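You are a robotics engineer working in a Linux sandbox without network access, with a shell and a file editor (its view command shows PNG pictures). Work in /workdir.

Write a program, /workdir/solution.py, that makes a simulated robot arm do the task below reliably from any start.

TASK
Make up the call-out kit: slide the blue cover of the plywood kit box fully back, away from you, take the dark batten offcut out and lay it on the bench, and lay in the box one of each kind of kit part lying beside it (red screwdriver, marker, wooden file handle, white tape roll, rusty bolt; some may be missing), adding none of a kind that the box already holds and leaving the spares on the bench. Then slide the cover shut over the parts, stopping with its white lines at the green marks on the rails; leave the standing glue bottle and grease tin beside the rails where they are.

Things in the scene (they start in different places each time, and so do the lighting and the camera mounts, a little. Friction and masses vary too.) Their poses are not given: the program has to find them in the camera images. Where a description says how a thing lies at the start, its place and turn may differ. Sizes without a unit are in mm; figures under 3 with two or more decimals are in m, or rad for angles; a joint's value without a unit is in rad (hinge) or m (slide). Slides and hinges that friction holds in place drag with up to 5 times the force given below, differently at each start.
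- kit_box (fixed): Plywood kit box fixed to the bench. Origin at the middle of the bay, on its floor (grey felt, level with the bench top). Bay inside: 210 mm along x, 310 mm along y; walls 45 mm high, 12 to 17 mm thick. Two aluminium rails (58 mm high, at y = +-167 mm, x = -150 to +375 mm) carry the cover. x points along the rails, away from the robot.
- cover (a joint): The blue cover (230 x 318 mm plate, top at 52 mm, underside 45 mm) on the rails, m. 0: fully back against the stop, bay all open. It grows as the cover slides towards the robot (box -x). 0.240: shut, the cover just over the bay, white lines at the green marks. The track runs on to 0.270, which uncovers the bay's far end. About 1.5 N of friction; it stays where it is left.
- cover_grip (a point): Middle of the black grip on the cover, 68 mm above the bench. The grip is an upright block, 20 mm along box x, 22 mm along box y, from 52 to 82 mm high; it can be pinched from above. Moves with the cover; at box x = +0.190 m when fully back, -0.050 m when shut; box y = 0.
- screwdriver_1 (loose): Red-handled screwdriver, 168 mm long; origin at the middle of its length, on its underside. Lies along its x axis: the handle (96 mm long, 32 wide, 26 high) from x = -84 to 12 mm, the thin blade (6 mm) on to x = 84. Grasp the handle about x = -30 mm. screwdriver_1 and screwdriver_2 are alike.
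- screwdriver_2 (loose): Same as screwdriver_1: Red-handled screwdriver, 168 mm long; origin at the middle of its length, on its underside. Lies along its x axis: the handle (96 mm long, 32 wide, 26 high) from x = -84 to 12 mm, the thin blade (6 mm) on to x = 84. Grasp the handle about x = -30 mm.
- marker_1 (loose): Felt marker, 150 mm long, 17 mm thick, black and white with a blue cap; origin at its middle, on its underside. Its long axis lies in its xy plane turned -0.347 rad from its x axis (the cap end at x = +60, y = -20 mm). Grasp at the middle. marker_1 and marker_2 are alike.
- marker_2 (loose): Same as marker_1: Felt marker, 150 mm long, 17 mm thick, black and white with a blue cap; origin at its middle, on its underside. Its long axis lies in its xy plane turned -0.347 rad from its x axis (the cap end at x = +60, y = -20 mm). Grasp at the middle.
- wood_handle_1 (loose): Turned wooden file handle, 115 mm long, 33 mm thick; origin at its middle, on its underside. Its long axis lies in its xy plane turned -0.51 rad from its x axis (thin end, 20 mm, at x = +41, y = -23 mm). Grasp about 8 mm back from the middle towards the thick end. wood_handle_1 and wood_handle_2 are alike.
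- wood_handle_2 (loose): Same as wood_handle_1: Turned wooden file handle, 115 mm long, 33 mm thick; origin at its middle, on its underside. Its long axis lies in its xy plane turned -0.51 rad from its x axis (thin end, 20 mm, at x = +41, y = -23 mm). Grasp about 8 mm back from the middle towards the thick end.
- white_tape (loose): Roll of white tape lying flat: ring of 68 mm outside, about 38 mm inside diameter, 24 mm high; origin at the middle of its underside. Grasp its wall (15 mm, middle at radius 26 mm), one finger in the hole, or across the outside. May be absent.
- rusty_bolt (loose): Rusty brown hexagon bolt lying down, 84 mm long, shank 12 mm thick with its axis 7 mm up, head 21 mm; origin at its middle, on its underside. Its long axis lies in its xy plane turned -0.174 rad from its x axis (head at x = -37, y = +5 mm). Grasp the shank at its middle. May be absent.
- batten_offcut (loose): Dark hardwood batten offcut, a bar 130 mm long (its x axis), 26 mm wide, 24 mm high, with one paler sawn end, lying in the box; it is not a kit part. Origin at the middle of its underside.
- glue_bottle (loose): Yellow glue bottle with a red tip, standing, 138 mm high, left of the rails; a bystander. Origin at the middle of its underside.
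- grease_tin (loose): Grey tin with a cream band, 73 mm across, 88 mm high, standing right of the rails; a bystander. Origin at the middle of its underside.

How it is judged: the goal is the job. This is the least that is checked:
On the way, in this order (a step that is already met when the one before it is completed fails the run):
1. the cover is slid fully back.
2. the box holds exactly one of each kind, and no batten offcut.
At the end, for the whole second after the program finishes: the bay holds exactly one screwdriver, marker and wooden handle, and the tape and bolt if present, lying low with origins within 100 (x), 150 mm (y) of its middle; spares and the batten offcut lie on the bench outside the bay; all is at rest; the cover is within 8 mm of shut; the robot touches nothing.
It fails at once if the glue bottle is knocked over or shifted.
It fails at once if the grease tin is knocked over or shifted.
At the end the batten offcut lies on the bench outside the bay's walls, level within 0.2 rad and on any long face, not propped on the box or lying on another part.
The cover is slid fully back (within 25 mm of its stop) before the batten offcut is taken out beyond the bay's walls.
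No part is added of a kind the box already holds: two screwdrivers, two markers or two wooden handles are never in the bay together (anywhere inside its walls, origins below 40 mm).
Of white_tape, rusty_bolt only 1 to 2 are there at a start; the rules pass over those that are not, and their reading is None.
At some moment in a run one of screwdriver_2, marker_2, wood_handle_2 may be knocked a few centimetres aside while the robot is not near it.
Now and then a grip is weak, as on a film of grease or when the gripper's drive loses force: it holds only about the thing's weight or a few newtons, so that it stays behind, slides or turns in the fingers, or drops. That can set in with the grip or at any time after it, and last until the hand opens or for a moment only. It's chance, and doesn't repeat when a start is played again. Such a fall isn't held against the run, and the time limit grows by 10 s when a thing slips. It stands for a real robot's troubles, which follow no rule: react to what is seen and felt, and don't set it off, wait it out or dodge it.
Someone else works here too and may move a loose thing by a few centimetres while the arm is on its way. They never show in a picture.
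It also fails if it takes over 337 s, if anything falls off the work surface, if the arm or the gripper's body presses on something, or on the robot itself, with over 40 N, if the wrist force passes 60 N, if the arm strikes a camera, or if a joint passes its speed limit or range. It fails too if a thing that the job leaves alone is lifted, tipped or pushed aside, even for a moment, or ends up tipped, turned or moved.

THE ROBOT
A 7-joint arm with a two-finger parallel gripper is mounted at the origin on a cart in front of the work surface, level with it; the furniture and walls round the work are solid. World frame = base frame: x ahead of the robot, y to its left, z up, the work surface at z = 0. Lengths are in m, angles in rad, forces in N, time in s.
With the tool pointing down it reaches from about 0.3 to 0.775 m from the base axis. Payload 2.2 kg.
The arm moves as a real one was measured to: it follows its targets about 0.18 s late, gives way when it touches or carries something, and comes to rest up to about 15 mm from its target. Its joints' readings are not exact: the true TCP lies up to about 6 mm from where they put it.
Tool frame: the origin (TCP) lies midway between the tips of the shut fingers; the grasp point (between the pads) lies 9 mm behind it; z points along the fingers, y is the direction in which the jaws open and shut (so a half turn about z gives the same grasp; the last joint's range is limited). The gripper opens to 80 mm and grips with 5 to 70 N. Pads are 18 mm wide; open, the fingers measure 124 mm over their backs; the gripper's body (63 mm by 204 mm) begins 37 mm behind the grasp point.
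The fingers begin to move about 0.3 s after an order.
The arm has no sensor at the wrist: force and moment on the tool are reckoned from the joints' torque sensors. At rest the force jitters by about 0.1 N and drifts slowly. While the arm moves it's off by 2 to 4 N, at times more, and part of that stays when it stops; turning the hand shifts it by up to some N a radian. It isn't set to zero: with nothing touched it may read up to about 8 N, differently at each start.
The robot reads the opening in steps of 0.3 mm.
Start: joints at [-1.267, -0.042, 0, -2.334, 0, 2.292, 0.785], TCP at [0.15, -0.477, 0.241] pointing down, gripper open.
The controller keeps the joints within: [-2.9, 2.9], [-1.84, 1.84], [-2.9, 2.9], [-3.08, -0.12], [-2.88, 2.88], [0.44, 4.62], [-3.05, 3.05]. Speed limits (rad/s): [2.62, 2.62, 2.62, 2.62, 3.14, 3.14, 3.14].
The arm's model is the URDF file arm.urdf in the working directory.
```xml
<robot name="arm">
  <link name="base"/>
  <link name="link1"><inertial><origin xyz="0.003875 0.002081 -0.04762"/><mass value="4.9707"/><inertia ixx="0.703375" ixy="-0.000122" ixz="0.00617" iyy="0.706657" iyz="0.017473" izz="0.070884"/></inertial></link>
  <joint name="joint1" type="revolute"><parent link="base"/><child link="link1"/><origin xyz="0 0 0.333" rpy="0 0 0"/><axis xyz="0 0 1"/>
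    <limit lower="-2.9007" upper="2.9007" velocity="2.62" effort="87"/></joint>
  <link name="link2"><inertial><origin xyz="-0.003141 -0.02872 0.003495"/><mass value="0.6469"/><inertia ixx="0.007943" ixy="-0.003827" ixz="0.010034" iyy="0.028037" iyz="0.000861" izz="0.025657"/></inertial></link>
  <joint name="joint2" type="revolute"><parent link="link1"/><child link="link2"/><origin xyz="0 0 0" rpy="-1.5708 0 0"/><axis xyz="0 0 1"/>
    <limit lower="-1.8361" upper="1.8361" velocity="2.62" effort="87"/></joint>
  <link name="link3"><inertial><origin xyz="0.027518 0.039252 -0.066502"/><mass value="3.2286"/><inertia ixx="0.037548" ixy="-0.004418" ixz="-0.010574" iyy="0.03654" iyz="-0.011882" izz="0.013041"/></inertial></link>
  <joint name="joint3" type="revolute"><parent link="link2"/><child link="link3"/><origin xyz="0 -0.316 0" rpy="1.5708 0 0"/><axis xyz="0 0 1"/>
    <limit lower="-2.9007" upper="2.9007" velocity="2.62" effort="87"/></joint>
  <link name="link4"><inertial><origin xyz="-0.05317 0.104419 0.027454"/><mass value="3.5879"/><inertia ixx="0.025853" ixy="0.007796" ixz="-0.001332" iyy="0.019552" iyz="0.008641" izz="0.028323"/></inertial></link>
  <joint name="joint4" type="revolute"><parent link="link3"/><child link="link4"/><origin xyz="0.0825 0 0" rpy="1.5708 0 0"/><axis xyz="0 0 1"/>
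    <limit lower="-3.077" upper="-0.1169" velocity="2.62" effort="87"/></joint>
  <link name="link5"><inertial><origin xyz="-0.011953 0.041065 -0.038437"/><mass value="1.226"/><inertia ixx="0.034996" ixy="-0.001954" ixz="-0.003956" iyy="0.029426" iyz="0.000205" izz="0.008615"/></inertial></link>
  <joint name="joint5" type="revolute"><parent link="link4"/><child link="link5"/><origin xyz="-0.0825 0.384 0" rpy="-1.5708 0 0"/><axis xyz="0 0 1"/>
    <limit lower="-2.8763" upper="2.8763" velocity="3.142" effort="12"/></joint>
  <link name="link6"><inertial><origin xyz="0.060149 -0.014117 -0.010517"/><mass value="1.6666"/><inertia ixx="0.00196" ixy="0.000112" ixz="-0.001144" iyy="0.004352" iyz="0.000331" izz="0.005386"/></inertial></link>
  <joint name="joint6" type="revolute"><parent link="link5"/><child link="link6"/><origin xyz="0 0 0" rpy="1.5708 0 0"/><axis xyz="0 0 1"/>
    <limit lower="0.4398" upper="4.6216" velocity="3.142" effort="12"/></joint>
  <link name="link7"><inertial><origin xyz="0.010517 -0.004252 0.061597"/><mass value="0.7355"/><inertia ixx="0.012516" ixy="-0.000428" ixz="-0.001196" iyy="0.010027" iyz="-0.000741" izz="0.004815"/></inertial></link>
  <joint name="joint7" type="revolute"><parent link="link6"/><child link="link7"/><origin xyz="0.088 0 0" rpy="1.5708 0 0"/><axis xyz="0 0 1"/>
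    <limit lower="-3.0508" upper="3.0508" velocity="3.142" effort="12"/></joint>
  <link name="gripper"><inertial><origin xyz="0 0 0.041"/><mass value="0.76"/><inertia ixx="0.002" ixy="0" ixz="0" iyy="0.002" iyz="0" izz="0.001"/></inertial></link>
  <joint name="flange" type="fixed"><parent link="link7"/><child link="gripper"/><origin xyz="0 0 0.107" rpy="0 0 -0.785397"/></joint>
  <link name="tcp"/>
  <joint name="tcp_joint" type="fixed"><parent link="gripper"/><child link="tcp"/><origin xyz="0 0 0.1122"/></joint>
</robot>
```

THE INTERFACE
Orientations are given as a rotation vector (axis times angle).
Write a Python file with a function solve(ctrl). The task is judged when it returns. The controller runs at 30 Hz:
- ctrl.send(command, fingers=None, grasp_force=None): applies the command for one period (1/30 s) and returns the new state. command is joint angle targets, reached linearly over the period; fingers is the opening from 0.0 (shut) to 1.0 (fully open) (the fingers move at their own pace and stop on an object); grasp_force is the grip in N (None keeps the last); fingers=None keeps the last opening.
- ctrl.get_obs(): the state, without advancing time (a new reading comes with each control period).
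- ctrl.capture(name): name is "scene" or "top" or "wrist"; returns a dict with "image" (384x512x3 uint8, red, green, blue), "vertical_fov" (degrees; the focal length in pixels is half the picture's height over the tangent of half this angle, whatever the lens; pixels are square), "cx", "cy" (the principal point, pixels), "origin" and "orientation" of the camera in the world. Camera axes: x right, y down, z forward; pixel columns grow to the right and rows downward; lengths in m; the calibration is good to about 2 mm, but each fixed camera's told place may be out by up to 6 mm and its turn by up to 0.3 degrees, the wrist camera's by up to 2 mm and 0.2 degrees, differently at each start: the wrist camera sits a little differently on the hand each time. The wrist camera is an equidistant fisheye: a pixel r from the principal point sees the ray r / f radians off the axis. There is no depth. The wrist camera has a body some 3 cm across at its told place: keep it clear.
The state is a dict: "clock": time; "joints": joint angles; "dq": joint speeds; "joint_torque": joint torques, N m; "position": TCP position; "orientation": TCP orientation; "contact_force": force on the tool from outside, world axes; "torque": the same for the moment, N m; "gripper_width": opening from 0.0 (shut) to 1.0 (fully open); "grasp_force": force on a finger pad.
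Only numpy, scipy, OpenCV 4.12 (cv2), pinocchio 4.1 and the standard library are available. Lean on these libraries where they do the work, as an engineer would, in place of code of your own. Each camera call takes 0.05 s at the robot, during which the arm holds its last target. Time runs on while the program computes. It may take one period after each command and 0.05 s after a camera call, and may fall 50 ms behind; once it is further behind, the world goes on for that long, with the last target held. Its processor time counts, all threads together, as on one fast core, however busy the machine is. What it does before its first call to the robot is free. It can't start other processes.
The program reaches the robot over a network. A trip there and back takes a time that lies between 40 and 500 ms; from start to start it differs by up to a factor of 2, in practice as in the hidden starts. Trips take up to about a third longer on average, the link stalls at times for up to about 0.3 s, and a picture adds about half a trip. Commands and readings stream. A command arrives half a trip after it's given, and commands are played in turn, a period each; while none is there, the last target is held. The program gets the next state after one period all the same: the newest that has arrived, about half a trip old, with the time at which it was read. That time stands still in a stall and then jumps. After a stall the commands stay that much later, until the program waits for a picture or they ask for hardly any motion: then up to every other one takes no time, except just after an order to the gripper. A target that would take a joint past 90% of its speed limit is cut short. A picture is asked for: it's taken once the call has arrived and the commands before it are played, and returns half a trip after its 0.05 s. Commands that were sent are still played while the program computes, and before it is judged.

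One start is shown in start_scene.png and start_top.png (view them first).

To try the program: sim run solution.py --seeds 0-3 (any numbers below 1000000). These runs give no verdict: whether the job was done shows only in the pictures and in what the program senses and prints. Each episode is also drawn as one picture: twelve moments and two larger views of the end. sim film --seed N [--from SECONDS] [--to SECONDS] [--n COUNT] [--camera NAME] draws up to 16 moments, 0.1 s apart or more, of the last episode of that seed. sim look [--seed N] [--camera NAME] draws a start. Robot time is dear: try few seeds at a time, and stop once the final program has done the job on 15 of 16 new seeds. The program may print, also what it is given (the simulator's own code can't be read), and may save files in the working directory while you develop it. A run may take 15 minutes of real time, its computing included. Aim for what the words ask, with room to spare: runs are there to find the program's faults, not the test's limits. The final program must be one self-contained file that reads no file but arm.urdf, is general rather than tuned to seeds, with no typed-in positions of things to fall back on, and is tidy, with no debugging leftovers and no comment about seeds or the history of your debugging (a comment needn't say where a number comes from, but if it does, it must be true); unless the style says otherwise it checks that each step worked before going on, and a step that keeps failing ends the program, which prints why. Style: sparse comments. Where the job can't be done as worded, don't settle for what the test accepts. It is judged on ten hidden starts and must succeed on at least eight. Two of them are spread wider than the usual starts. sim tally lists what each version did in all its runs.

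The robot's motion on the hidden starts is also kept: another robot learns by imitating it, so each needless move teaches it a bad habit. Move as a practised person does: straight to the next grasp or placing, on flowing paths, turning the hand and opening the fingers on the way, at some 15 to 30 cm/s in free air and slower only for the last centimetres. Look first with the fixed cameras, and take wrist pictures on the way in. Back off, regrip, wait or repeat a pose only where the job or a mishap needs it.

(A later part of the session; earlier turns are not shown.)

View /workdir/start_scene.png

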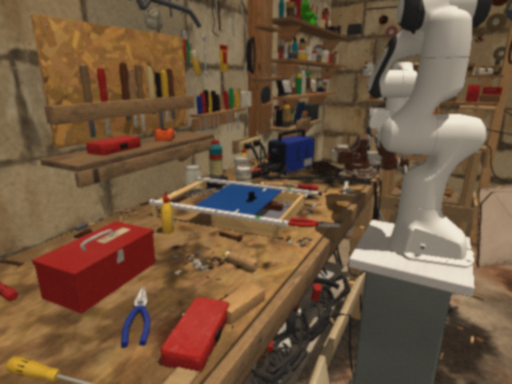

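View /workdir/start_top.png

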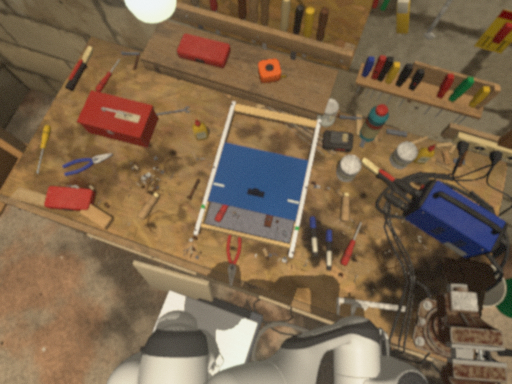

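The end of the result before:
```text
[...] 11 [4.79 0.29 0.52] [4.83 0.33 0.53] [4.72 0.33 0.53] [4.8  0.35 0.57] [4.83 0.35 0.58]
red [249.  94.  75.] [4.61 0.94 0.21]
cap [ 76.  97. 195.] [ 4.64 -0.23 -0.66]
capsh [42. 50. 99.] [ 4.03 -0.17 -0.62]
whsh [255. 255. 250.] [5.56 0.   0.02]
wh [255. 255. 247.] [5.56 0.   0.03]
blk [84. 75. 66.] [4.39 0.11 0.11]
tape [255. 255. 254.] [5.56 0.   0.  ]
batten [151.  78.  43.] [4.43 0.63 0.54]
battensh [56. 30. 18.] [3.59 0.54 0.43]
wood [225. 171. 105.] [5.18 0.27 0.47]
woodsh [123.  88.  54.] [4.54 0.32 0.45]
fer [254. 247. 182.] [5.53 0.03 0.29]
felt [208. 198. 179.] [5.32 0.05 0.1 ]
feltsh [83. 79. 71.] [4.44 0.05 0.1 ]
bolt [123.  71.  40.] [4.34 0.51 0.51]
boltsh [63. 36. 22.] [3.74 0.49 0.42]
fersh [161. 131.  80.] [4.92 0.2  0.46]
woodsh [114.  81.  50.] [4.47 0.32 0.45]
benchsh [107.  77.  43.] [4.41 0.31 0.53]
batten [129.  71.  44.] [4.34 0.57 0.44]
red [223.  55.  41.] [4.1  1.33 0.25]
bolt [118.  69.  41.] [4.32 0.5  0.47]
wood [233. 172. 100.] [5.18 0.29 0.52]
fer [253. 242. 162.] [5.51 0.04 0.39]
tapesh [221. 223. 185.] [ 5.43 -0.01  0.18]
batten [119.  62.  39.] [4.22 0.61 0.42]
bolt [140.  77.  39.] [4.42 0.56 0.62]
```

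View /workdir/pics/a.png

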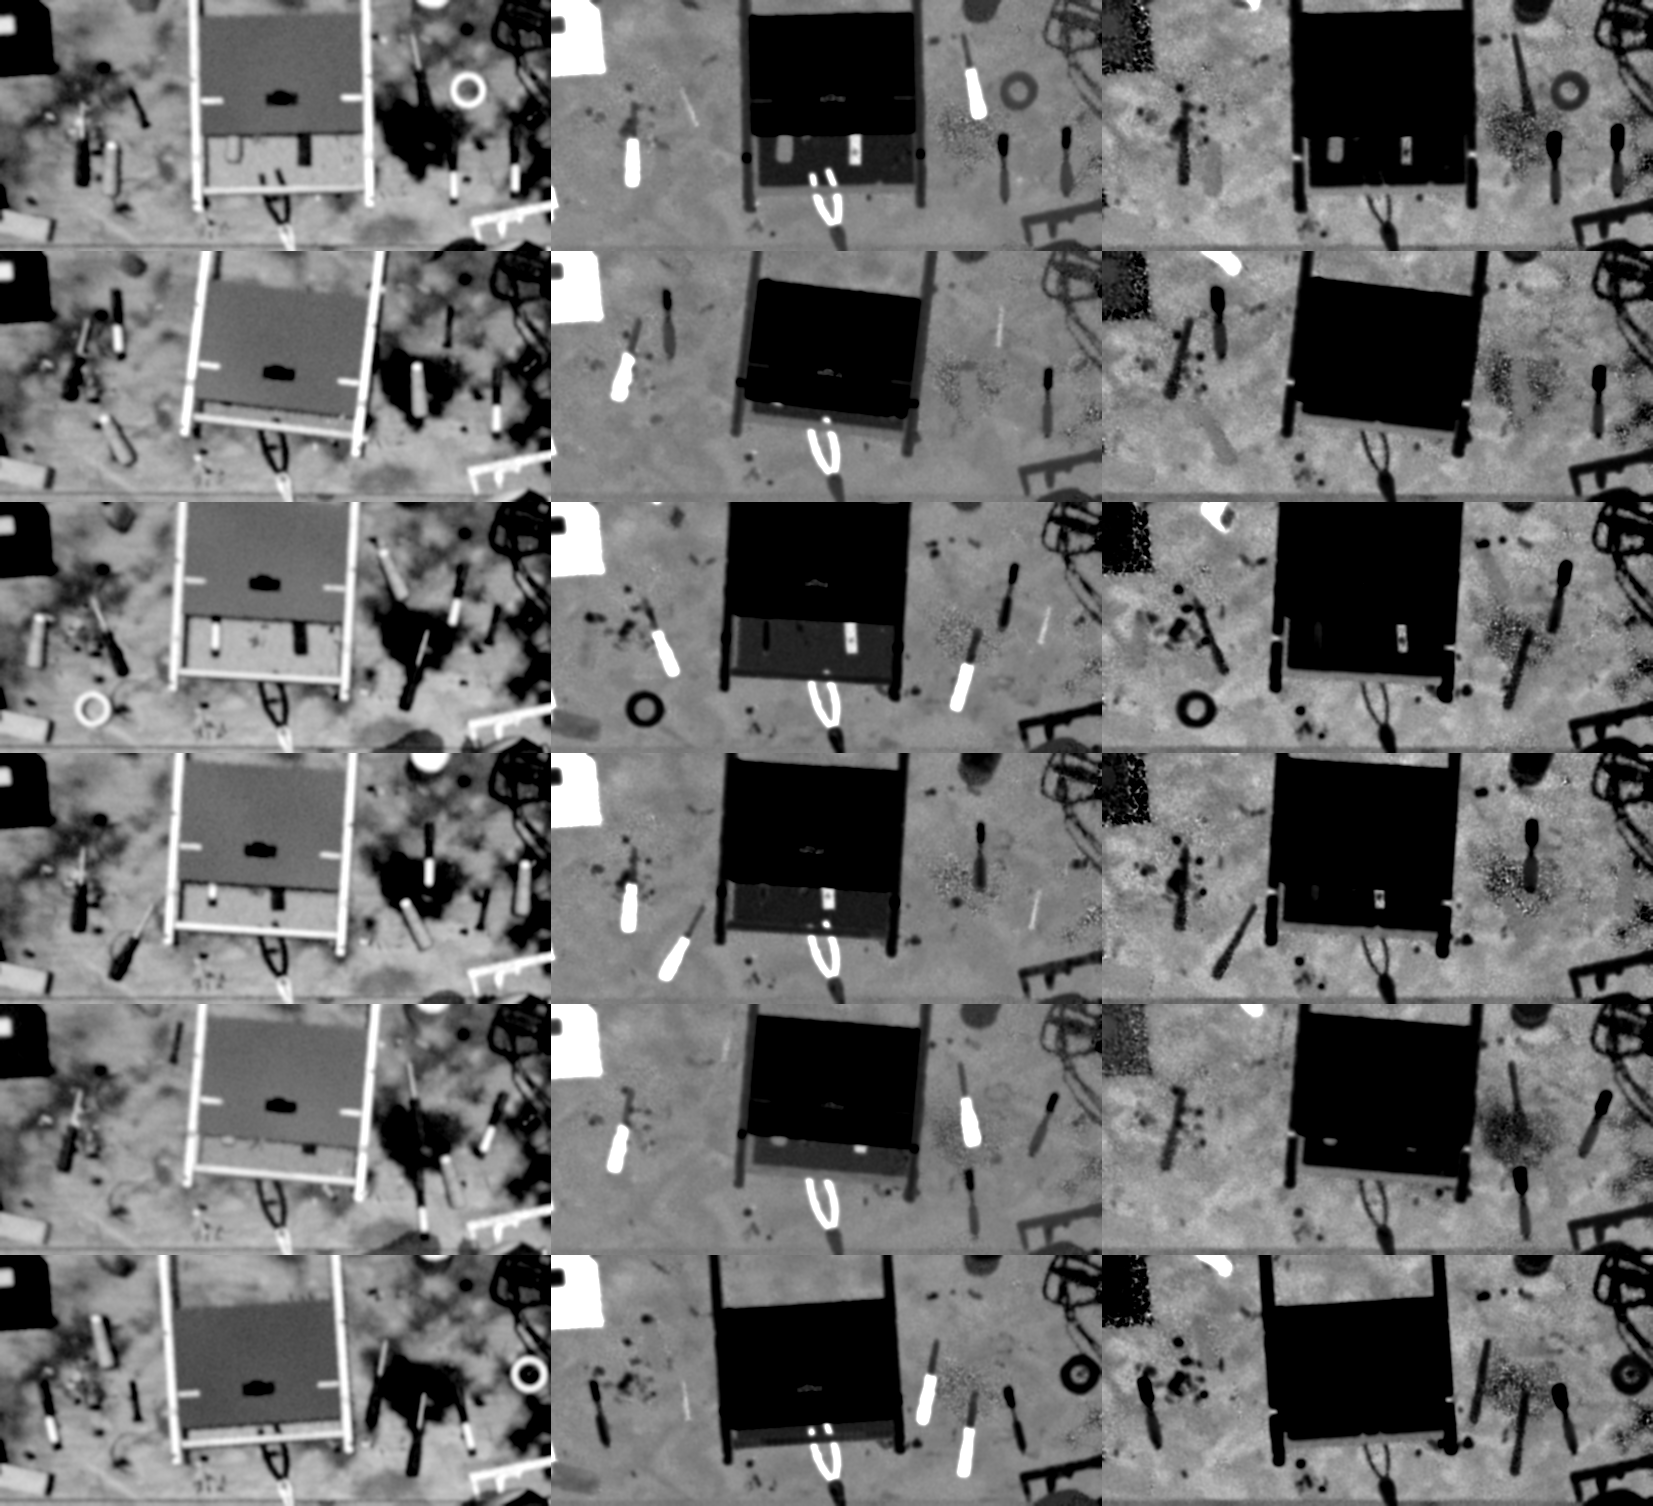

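```bash
cd /workdir; cat > dev/v9.py <<'E'
from lib import *
from base import *
import sys,os
fs=sorted(glob.glob('data/g_*'),key=os.path.getmtime)
rows=[]
for i,k,(u,vv),z in ((11,7,(130,170),.013),(3,7,(132,150),.009),(10,7,(128,160),.016),(10,8,(273,165),.007),(3,7,(282,160),.02),(9,3,(222,158),.022)):
    log,pics=pickle.load(open(fs[i],'rb')); p=pics[k]; v=View(p[1],p[2]); z+=.003
    c=least_squares(lambda c:v.project(np.r_[c,z])-[u,vv],v.origin[:2]).x
    col,s,xy=v.plan(c,(.1,.04),.00025,z); col=np.ascontiguousarray(col[::-1,::-1]).astype(np.uint8)
    col[::40,::4]=(0,255,0);col[::4,::40]=(0,255,0); rows.append(col)
save('pics/a.png',np.hstack(rows))
E
python3 dev/v9.py
```

View /workdir/pics/a.png

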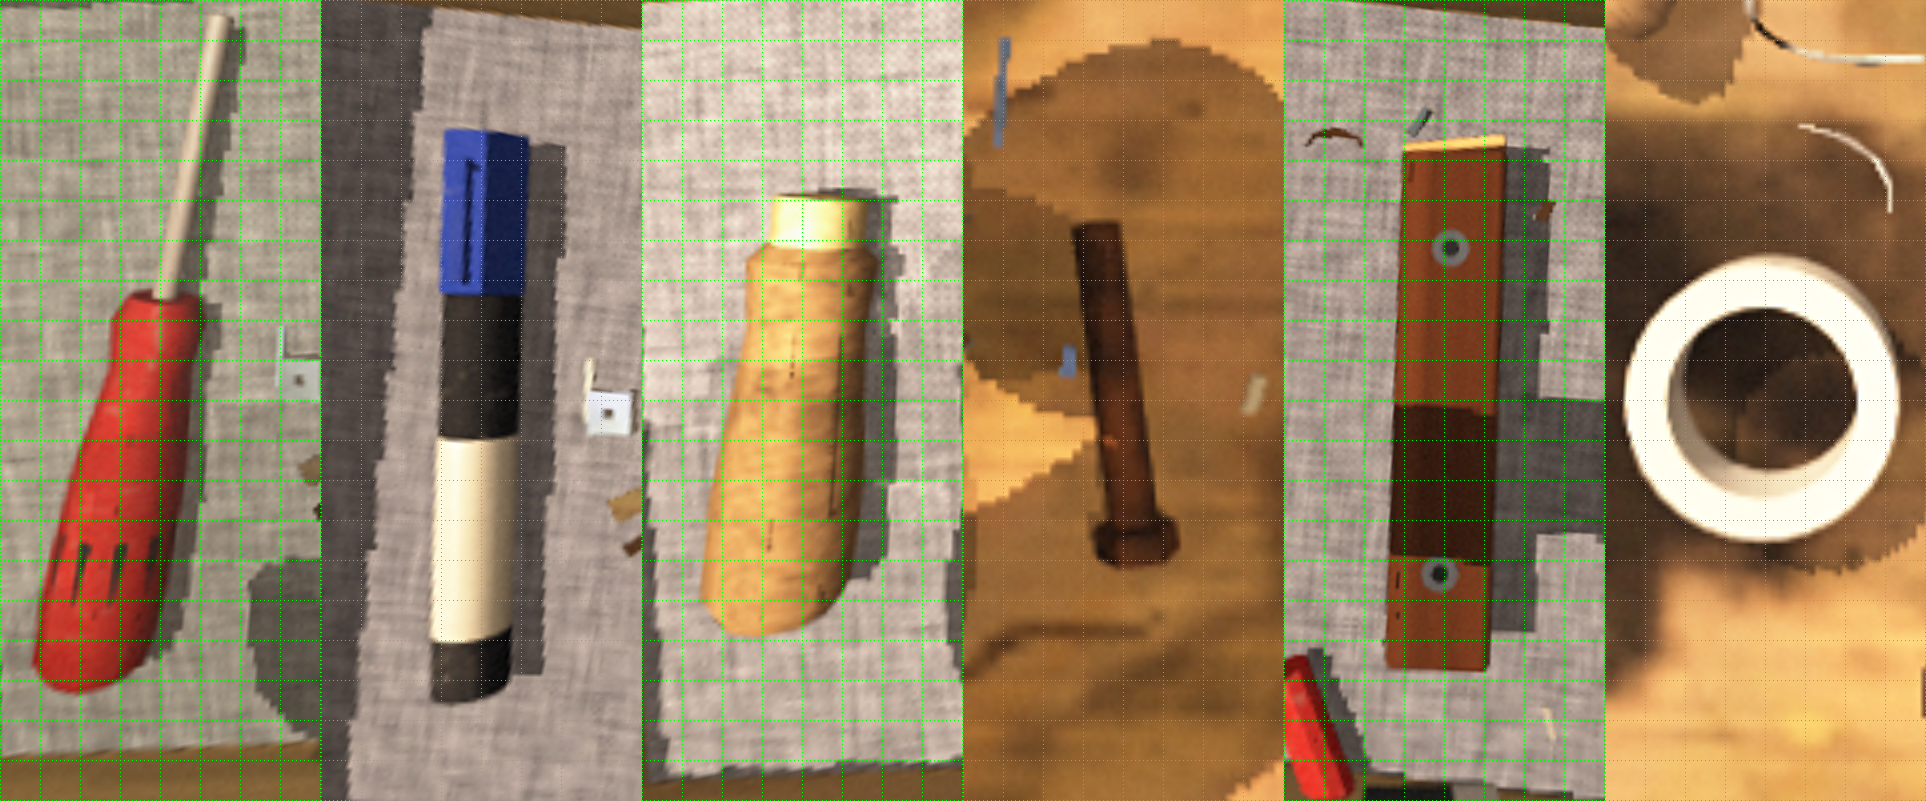

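```bash
cd /workdir; cat > dev/p_parts.py <<'E'


# ---------------------------------------------------------------- parts

class Kind:
    """A part's shape about its middle (x along it, mm) and the clues by which it is recognised.

    A clue (map, inside, outside, scale) asks for the map to be higher at the inside points than at
    the outside ones, or, with no outside points, to be near 1 at the inside points.
    """

    def __init__(self, name, height, profile, anchor, clues, grasp_x=0, depth=(4, 8), enough=0.5):
        self.name = name
        self.height = height / 1000
        self.xs, self.radii = np.array(profile, float).T
        self.anchor_map, self.anchor_x = anchor
        self.grasp_x = grasp_x / 1000
        self.depth = np.array(depth) / 1000
        self.enough = enough
        self.round = name == "tape"
        self.half = np.array([self.xs[-1], self.radii.max()]) / 1000
        self.clues = clues(self)
        if self.round:
            self.normals = np.tile(np.linspace(0, 2 * np.pi, 20, endpoint=False), 2)
            self.outline = np.vstack([ring(34.5), ring(20)])
        else:
            sides = self.sides(self.xs[0] + 6, self.xs[-1] - 4, 0, 16)
            ends = grid(self.xs[[0, -1]], [-3, 0, 3])
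            self.outline = np.vstack([sides, ends])
            self.normals = np.r_[np.full(len(sides), np.pi / 2), np.zeros(len(ends))]

    def radius(self, x):
        return np.interp(x, self.xs, self.radii)

    def sides(self, start, end, offset, count=8):
        x = np.linspace(start, end, count)
        y = np.maximum(self.radius(x) + offset, 0)
        return np.c_[np.r_[x, x], np.r_[y, -y]]


def ring(radius):
    return radius * heading(np.linspace(0, 2 * np.pi, 20, endpoint=False)).T


def axis(*xs):
    return np.c_[xs, np.zeros(len(xs))]


SCREWDRIVER = Kind(
    "screwdriver", 26, [(-84, 9), (-78, 14), (-60, 15.5), (-35, 14), (-10, 10), (8, 11), (12, 9), (13, 3), (84, 3)],
    ("red", -45), lambda k: [
        ("red", k.sides(-76, 6, -6), None, 0),
        ("red", k.sides(-76, 6, -5), k.sides(-76, 6, 7), 0.5),
        ("red", axis(-78, -74, 4, 7), axis(-92, -96, 20, 24), 0.5),
        ("neutral", axis(*range(22, 80, 8)), None, 0)],
    grasp_x=-33, depth=(4, 10))
MARKER = Kind(
    "marker", 18, [(-71, 8), (29, 8.5), (31, 9.5), (71, 9.5)],
    ("blue", 50), lambda k: [
        ("blue", k.sides(36, 66, -5, 4), k.sides(36, 66, 8, 4), 0.5),
        ("blue", axis(36, 40, 62, 66), axis(22, 18, 79, 83), 0.5),
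        ("neutral", k.sides(-50, 22, -6), None, 0),
        ("light", axis(-12, -16, -20, -50, -46), axis(0, 6, 12, -63, -65), 0.3)],
    depth=(3, 6))
HANDLE = Kind(
    "handle", 33, [(-55, 8), (-48, 14.5), (-35, 16.5), (-10, 15.5), (20, 13), (38, 14), (41, 13), (42, 10), (55, 10)],
    ("brass", 48), lambda k: [
        ("wood", k.sides(-46, 34, -8), None, 0),
        ("brass", grid([47, 50], [-4, 0, 4]), grid([34, 30], [-4, 0, 4]), 0.2),
        ("brass", grid([47, 50], [-4, 0, 4]), np.array([[48, -18], [62, 0], [48, 18], [50, -17], [64, 0], [50, 17]]), 0.2),
        ("pale", k.sides(-46, 34, -6), k.sides(-46, 34, 7), 0.1)],
    grasp_x=-8, depth=(6, 13))
TAPE = Kind(
    "tape", 24, [(-34, 34), (34, 34)],
    ("ring", 0), lambda k: [
        ("neutral", ring(27), None, 0),
        ("light", ring(28), ring(42), 0.12),
        ("light", ring(27), ring(10), 0.12)],
    depth=(6, 14))
BOLT = Kind(
    "bolt", 14, [(-42, 10), (-33, 10), (-32, 6), (42, 6)],
    ("rust", 0), lambda k: [
        ("rust", axis(*range(-38, 39, 4)), None, 0),
        ("rust", k.sides(-37, 37, -4, 10), k.sides(-37, 37, 6, 10), 0.5),
        ("rust", axis(-38, -35, 35, 38), axis(-48, -51, 51, 48), 0.5)],
    grasp_x=-6, depth=(2.5, 4.5))
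BATTEN = Kind(
    "batten", 24, [(-65, 13), (65, 13)],
    ("rust", 0), lambda k: [
        ("rust", k.sides(-58, 58, -5, 10), None, 0),
        ("rust", k.sides(-58, 58, -4, 10), k.sides(-58, 58, 9, 10), 0.5),
        ("rust", grid([-58, 58], [-8, 0, 8]), grid([-73, 73], [-8, 0, 8]), 0.5)],
    depth=(6, 15))
PAIRED = (SCREWDRIVER, MARKER, HANDLE)
KIT = PAIRED + (TAPE, BOLT)
KINDS = KIT + (BATTEN,)


@dataclass(eq=False)
class Part:
    kind: Kind
    xy: np.ndarray
    yaw: float
    score: float = 1.0

    def along(self, x):
        return self.xy + np.multiply.outer(x, heading(self.yaw))


def ramp(value, zero, one):
    return np.clip((value - zero) / (one - zero), 0, 1)


class Plan:
    """A level slice of a picture, as colour and edge maps in which parts are matched."""
    MARGIN = 0.145

    def __init__(self, view, centre, reach, level=0.0):
        self.view, self.level = view, level
        self.step = 0.0015 if view.wrist else 0.002
        self.z = level + 0.012
        colour, self.seen, self.xy = view.plan(centre, np.add(reach, 0.06), self.step, self.z)
        logs = np.log(self._blur(colour, 0.0008 if view.wrist else 0.0016) + 6)
        light, warm, yellow = logs[..., 1], logs[..., 0] - logs[..., 1], logs[..., 1] - logs[..., 2]
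        timber = self.seen & (warm > 0.18) & (warm < 0.5) & (yellow > 0.35) & (light > 4) & (logs[..., 0] < 5.5)
        usual = np.median(warm[timber]) if timber.sum() > 500 else 0.33
        red = ramp(warm, 0.72, 0.9)
        near_red = cv2.dilate(red, np.ones((5, 5) if view.wrist else (9, 9)))
        rust = ramp(warm - usual, *((0.07, 0.17) if view.wrist else (0.025, 0.1))) * (1 - near_red)
        wood = ramp(yellow, 0.25, 0.36) * ramp(warm - usual, 0.2, 0.1) * ramp(warm, 0.02, 0.1)
        maps = {"light": light, "red": red, "rust": rust, "wood": wood, "blue": ramp(yellow, -0.1, -0.4),
                "neutral": ramp(yellow, 0.42, 0.26) * ramp(warm, 0.4, 0.28),
                "brass": light - 2 * warm + 2 * np.minimum(yellow, 0.3),
                "pale": 0.4 * light - 1.5 * np.abs(yellow - 0.42)}
        self.keys = {name: self._blur(maps[name], inner) - self._blur(maps[name], outer)
                     for name, inner, outer in (("red", 0.008, 0.02), ("blue", 0.006, 0.014),
                                                ("brass", 0.004, 0.009), ("rust", 0.004, 0.016))}
        radius = np.linalg.norm(grid(*[np.arange(-30, 31) * self.step] * 2), axis=1).reshape(61, 61)
        band, rest = np.abs(radius - 0.027) < 0.006, (radius < 0.015) | (np.abs(radius - 0.04) < 0.003)
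        self.keys["ring"] = cv2.filter2D(light, -1, band / band.sum() - rest / rest.sum())
        maps["along"], maps["across"] = self._edges(np.dstack([light, 2 * warm, 3 * yellow]))
        self.pad = round(self.MARGIN / self.step)
        self.maps = {name: np.pad(m * self.seen, self.pad).astype(np.float32).ravel() for name, m in maps.items()}
        self.maps["seen"] = np.pad(self.seen, self.pad).astype(np.float32).ravel()
        self.stride = self.seen.shape[1] + 2 * self.pad

    def _blur(self, image, sigma):
        return cv2.GaussianBlur(image, (0, 0), sigma / self.step)

    def _edges(self, channels):
        dx, dy = cv2.Sobel(channels, -1, 0, 1, scale=1 / 8), cv2.Sobel(channels, -1, 1, 0, scale=1 / 8)
        xx, yy, xy = (self._blur(p @ np.ones(3, np.float32), 0.0013) for p in (dx * dx, dy * dy, dx * dy))
        total = xx + yy + 0.035 ** 2
        return (xx - yy) / total, 2 * xy / total

    def _score(self, kind, cells, angles):
        """Match of the part with its anchor at cells (n, m) and turned by angles (n, k), as (n, m, k)."""
        def index(points):
            offsets = turn((points - [kind.anchor_x, 0]) / (1000 * self.step), angles[..., None])
            return cells[:, :, None, None] + (np.rint(offsets).astype(np.int32) @ np.int32([self.stride, 1]))[:, None]

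        at = index(kind.outline)
        double = (2 * (angles[..., None] + kind.normals))[:, None].astype(np.float32)
        outline = (self.maps["along"][at] * np.cos(double) + self.maps["across"][at] * np.sin(double)).mean(-1)
        score = np.maximum(outline + 0.1, 0.02) ** 2
        for name, inside, outside, scale in kind.clues:
            at = index(inside)
            value = self.maps[name][at]
            if outside is not None:
                out = index(outside)
                value = np.clip((value - self.maps[name][out]) / scale, -1, 1) * self.maps["seen"][at] * self.maps["seen"][out]
            score *= np.maximum(value.mean(-1), 0) + 0.05
        return score ** (1 / (len(kind.clues) + 2))

    def find(self, kind, least=None):
        key = self.keys[kind.anchor_map]
        rows, cols = np.nonzero((key == cv2.dilate(key, np.ones((3, 3)))) & (key > 0.04) & self.seen)
        order = np.argsort(-key[rows, cols])[:200 if kind is HANDLE else 30]
        if not len(order):
            return []
        cells = ((rows[order] + self.pad) * self.stride + cols[order] + self.pad).astype(np.int32)
        turns = np.linspace(-np.pi, np.pi, 1 if kind.round else 60, endpoint=False)
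        scores = self._score(kind, cells[None], turns[None])[0]
        best = np.argsort(-scores.max(1))[:8]
        cells, angles = cells[best], turns[scores.argmax(1)[best]]
        if kind is BOLT:
            cells, angles = np.r_[cells[:4], cells[:4]], np.r_[angles[:4], angles[:4] + np.pi]
        around = (grid([-1, 0, 1], [-1, 0, 1]) @ [self.stride, 1]).astype(np.int32)
        each = np.arange(len(cells))
        for hop, swing in ((4, 0.04), (4, 0.04), (3, 0.04), (2, 0.04), (2, 0.03), (1, 0.02), (1, 0.02), (1, 0.01)):
            trial_cells = cells[:, None] + hop * around
            trial_angles = angles[:, None] + swing * np.array([0] if kind.round else [-1, 0, 1])
            scores = self._score(kind, trial_cells, trial_angles)
            i, j = np.unravel_index(scores.reshape(len(cells), -1).argmax(1), scores.shape[1:])
            cells, angles = trial_cells[each, i], trial_angles[each, j]
        parts = []
        for n in np.argsort(-scores[each, i, j]):
            anchor = self.xy[0, 0] + (np.array(divmod(cells[n], self.stride)) - self.pad) * self.step
            xy = anchor - kind.anchor_x / 1000 * heading(angles[n])
            eye = self.view.origin
            xy = eye[:2] + (xy - eye[:2]) * (eye[2] - self.level - kind.height / 2) / (eye[2] - self.z)
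            part = Part(kind, xy, wrap(angles[n]), float(scores[n, i[n], j[n]]))
            if part.score > (least or kind.enough) and not any(overlap(part, other) for other in parts):
                parts.append(part)
        return parts


def overlap(a, b):
    """Whether two sightings claim the same patch of bench."""
    spread = np.linspace(-0.7, 0.7, 15)
    gaps = np.linalg.norm(a.along(spread * a.kind.half[0])[:, None] - b.along(spread * b.kind.half[0]), axis=-1)
    return gaps.min() < 0.011
E
cat dev/p_arm.py dev/p_view.py dev/p_parts.py > dev/base.py
cat > dev/v10.py <<'E'
from lib import *
from base import *
import sys,os,time
def draw(v,parts,sc=1):
    im=cv2.resize(v.image,None,fx=sc,fy=sc,interpolation=cv2.INTER_CUBIC)
    for p in parts:
        k=p.kind; pts=p.xy+turn(k.outline/1000,p.yaw); uv=(v.project(np.c_[pts,np.full(len(pts),k.height/2+.003*v.wrist)])+.5)*sc-.5
        c=(0,255,0) if p.score>k.enough else (255,0,255)
        for u in uv: cv2.circle(im,tuple(np.rint(u).astype(int)),1,c,-1)
        cv2.putText(im,'%s%.2f'%(k.name[:2],p.score),tuple(uv.max(0).astype(int)-[15,-8]),0,.45,(0,255,255) if p.score>k.enough else c,1,cv2.LINE_AA)
    return im
if __name__=='__main__':
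  fs=sorted(glob.glob('data/g_*'),key=os.path.getmtime)
  if sys.argv[1]=='top':
    ims=[]
    for f in sorted(glob.glob('data/cap_*')):
        v=View(pickle.load(open(f,'rb'))['top']); t=time.time(); P=Plan(v,np.array([.5,0]),(.22,.54)); t1=time.time()
        ps=[p for k in KINDS for p in P.find(k,.35)]; print(round(t1-t,2),round(time.time()-t1,2))
        ims.append(draw(v,ps,2)[190:720,200:860])
    for n in range(2): a=ims[8*n:8*n+8]+[ims[0]*0]; save(f'pics/o{n}.png',np.vstack([np.hstack(a[3*i:3*i+3]) for i in range(3)]))
  else:
    for n in range(3):
      rows=[]
      for f in fs[4*n:4*n+4]:
        log,pics=pickle.load(open(f,'rb')); r=[]
        for k in (4,6,8,9):
            v=View(pics[k][1],pics[k][2]); t=time.time(); P=Plan(v,v.tcp[:2]+[.02,0],(.12,.16),.003); t1=time.time()
            ps=[p for k in KINDS for p in P.find(k,.35)]; r.append(draw(v,ps))
        print(round(t1-t,2),round(time.time()-t1,2)); rows.append(np.hstack(r))
      save(f'pics/o{n}.png',np.vstack(rows))
E
export OMP_NUM_THREADS=1; python3 dev/v10.py top
```

View /workdir/pics/o0.png

View /workdir/pics/o1.png

```text
0.05 0.04
0.04 0.04
0.04 0.04
0.04 0.04
0.04 0.04
0.04 0.04
0.04 0.04
0.04 0.04
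0.04 0.04
0.04 0.04
0.04 0.04
0.03 0.04
0.04 0.04
0.04 0.04
0.04 0.04
0.04 0.04
```

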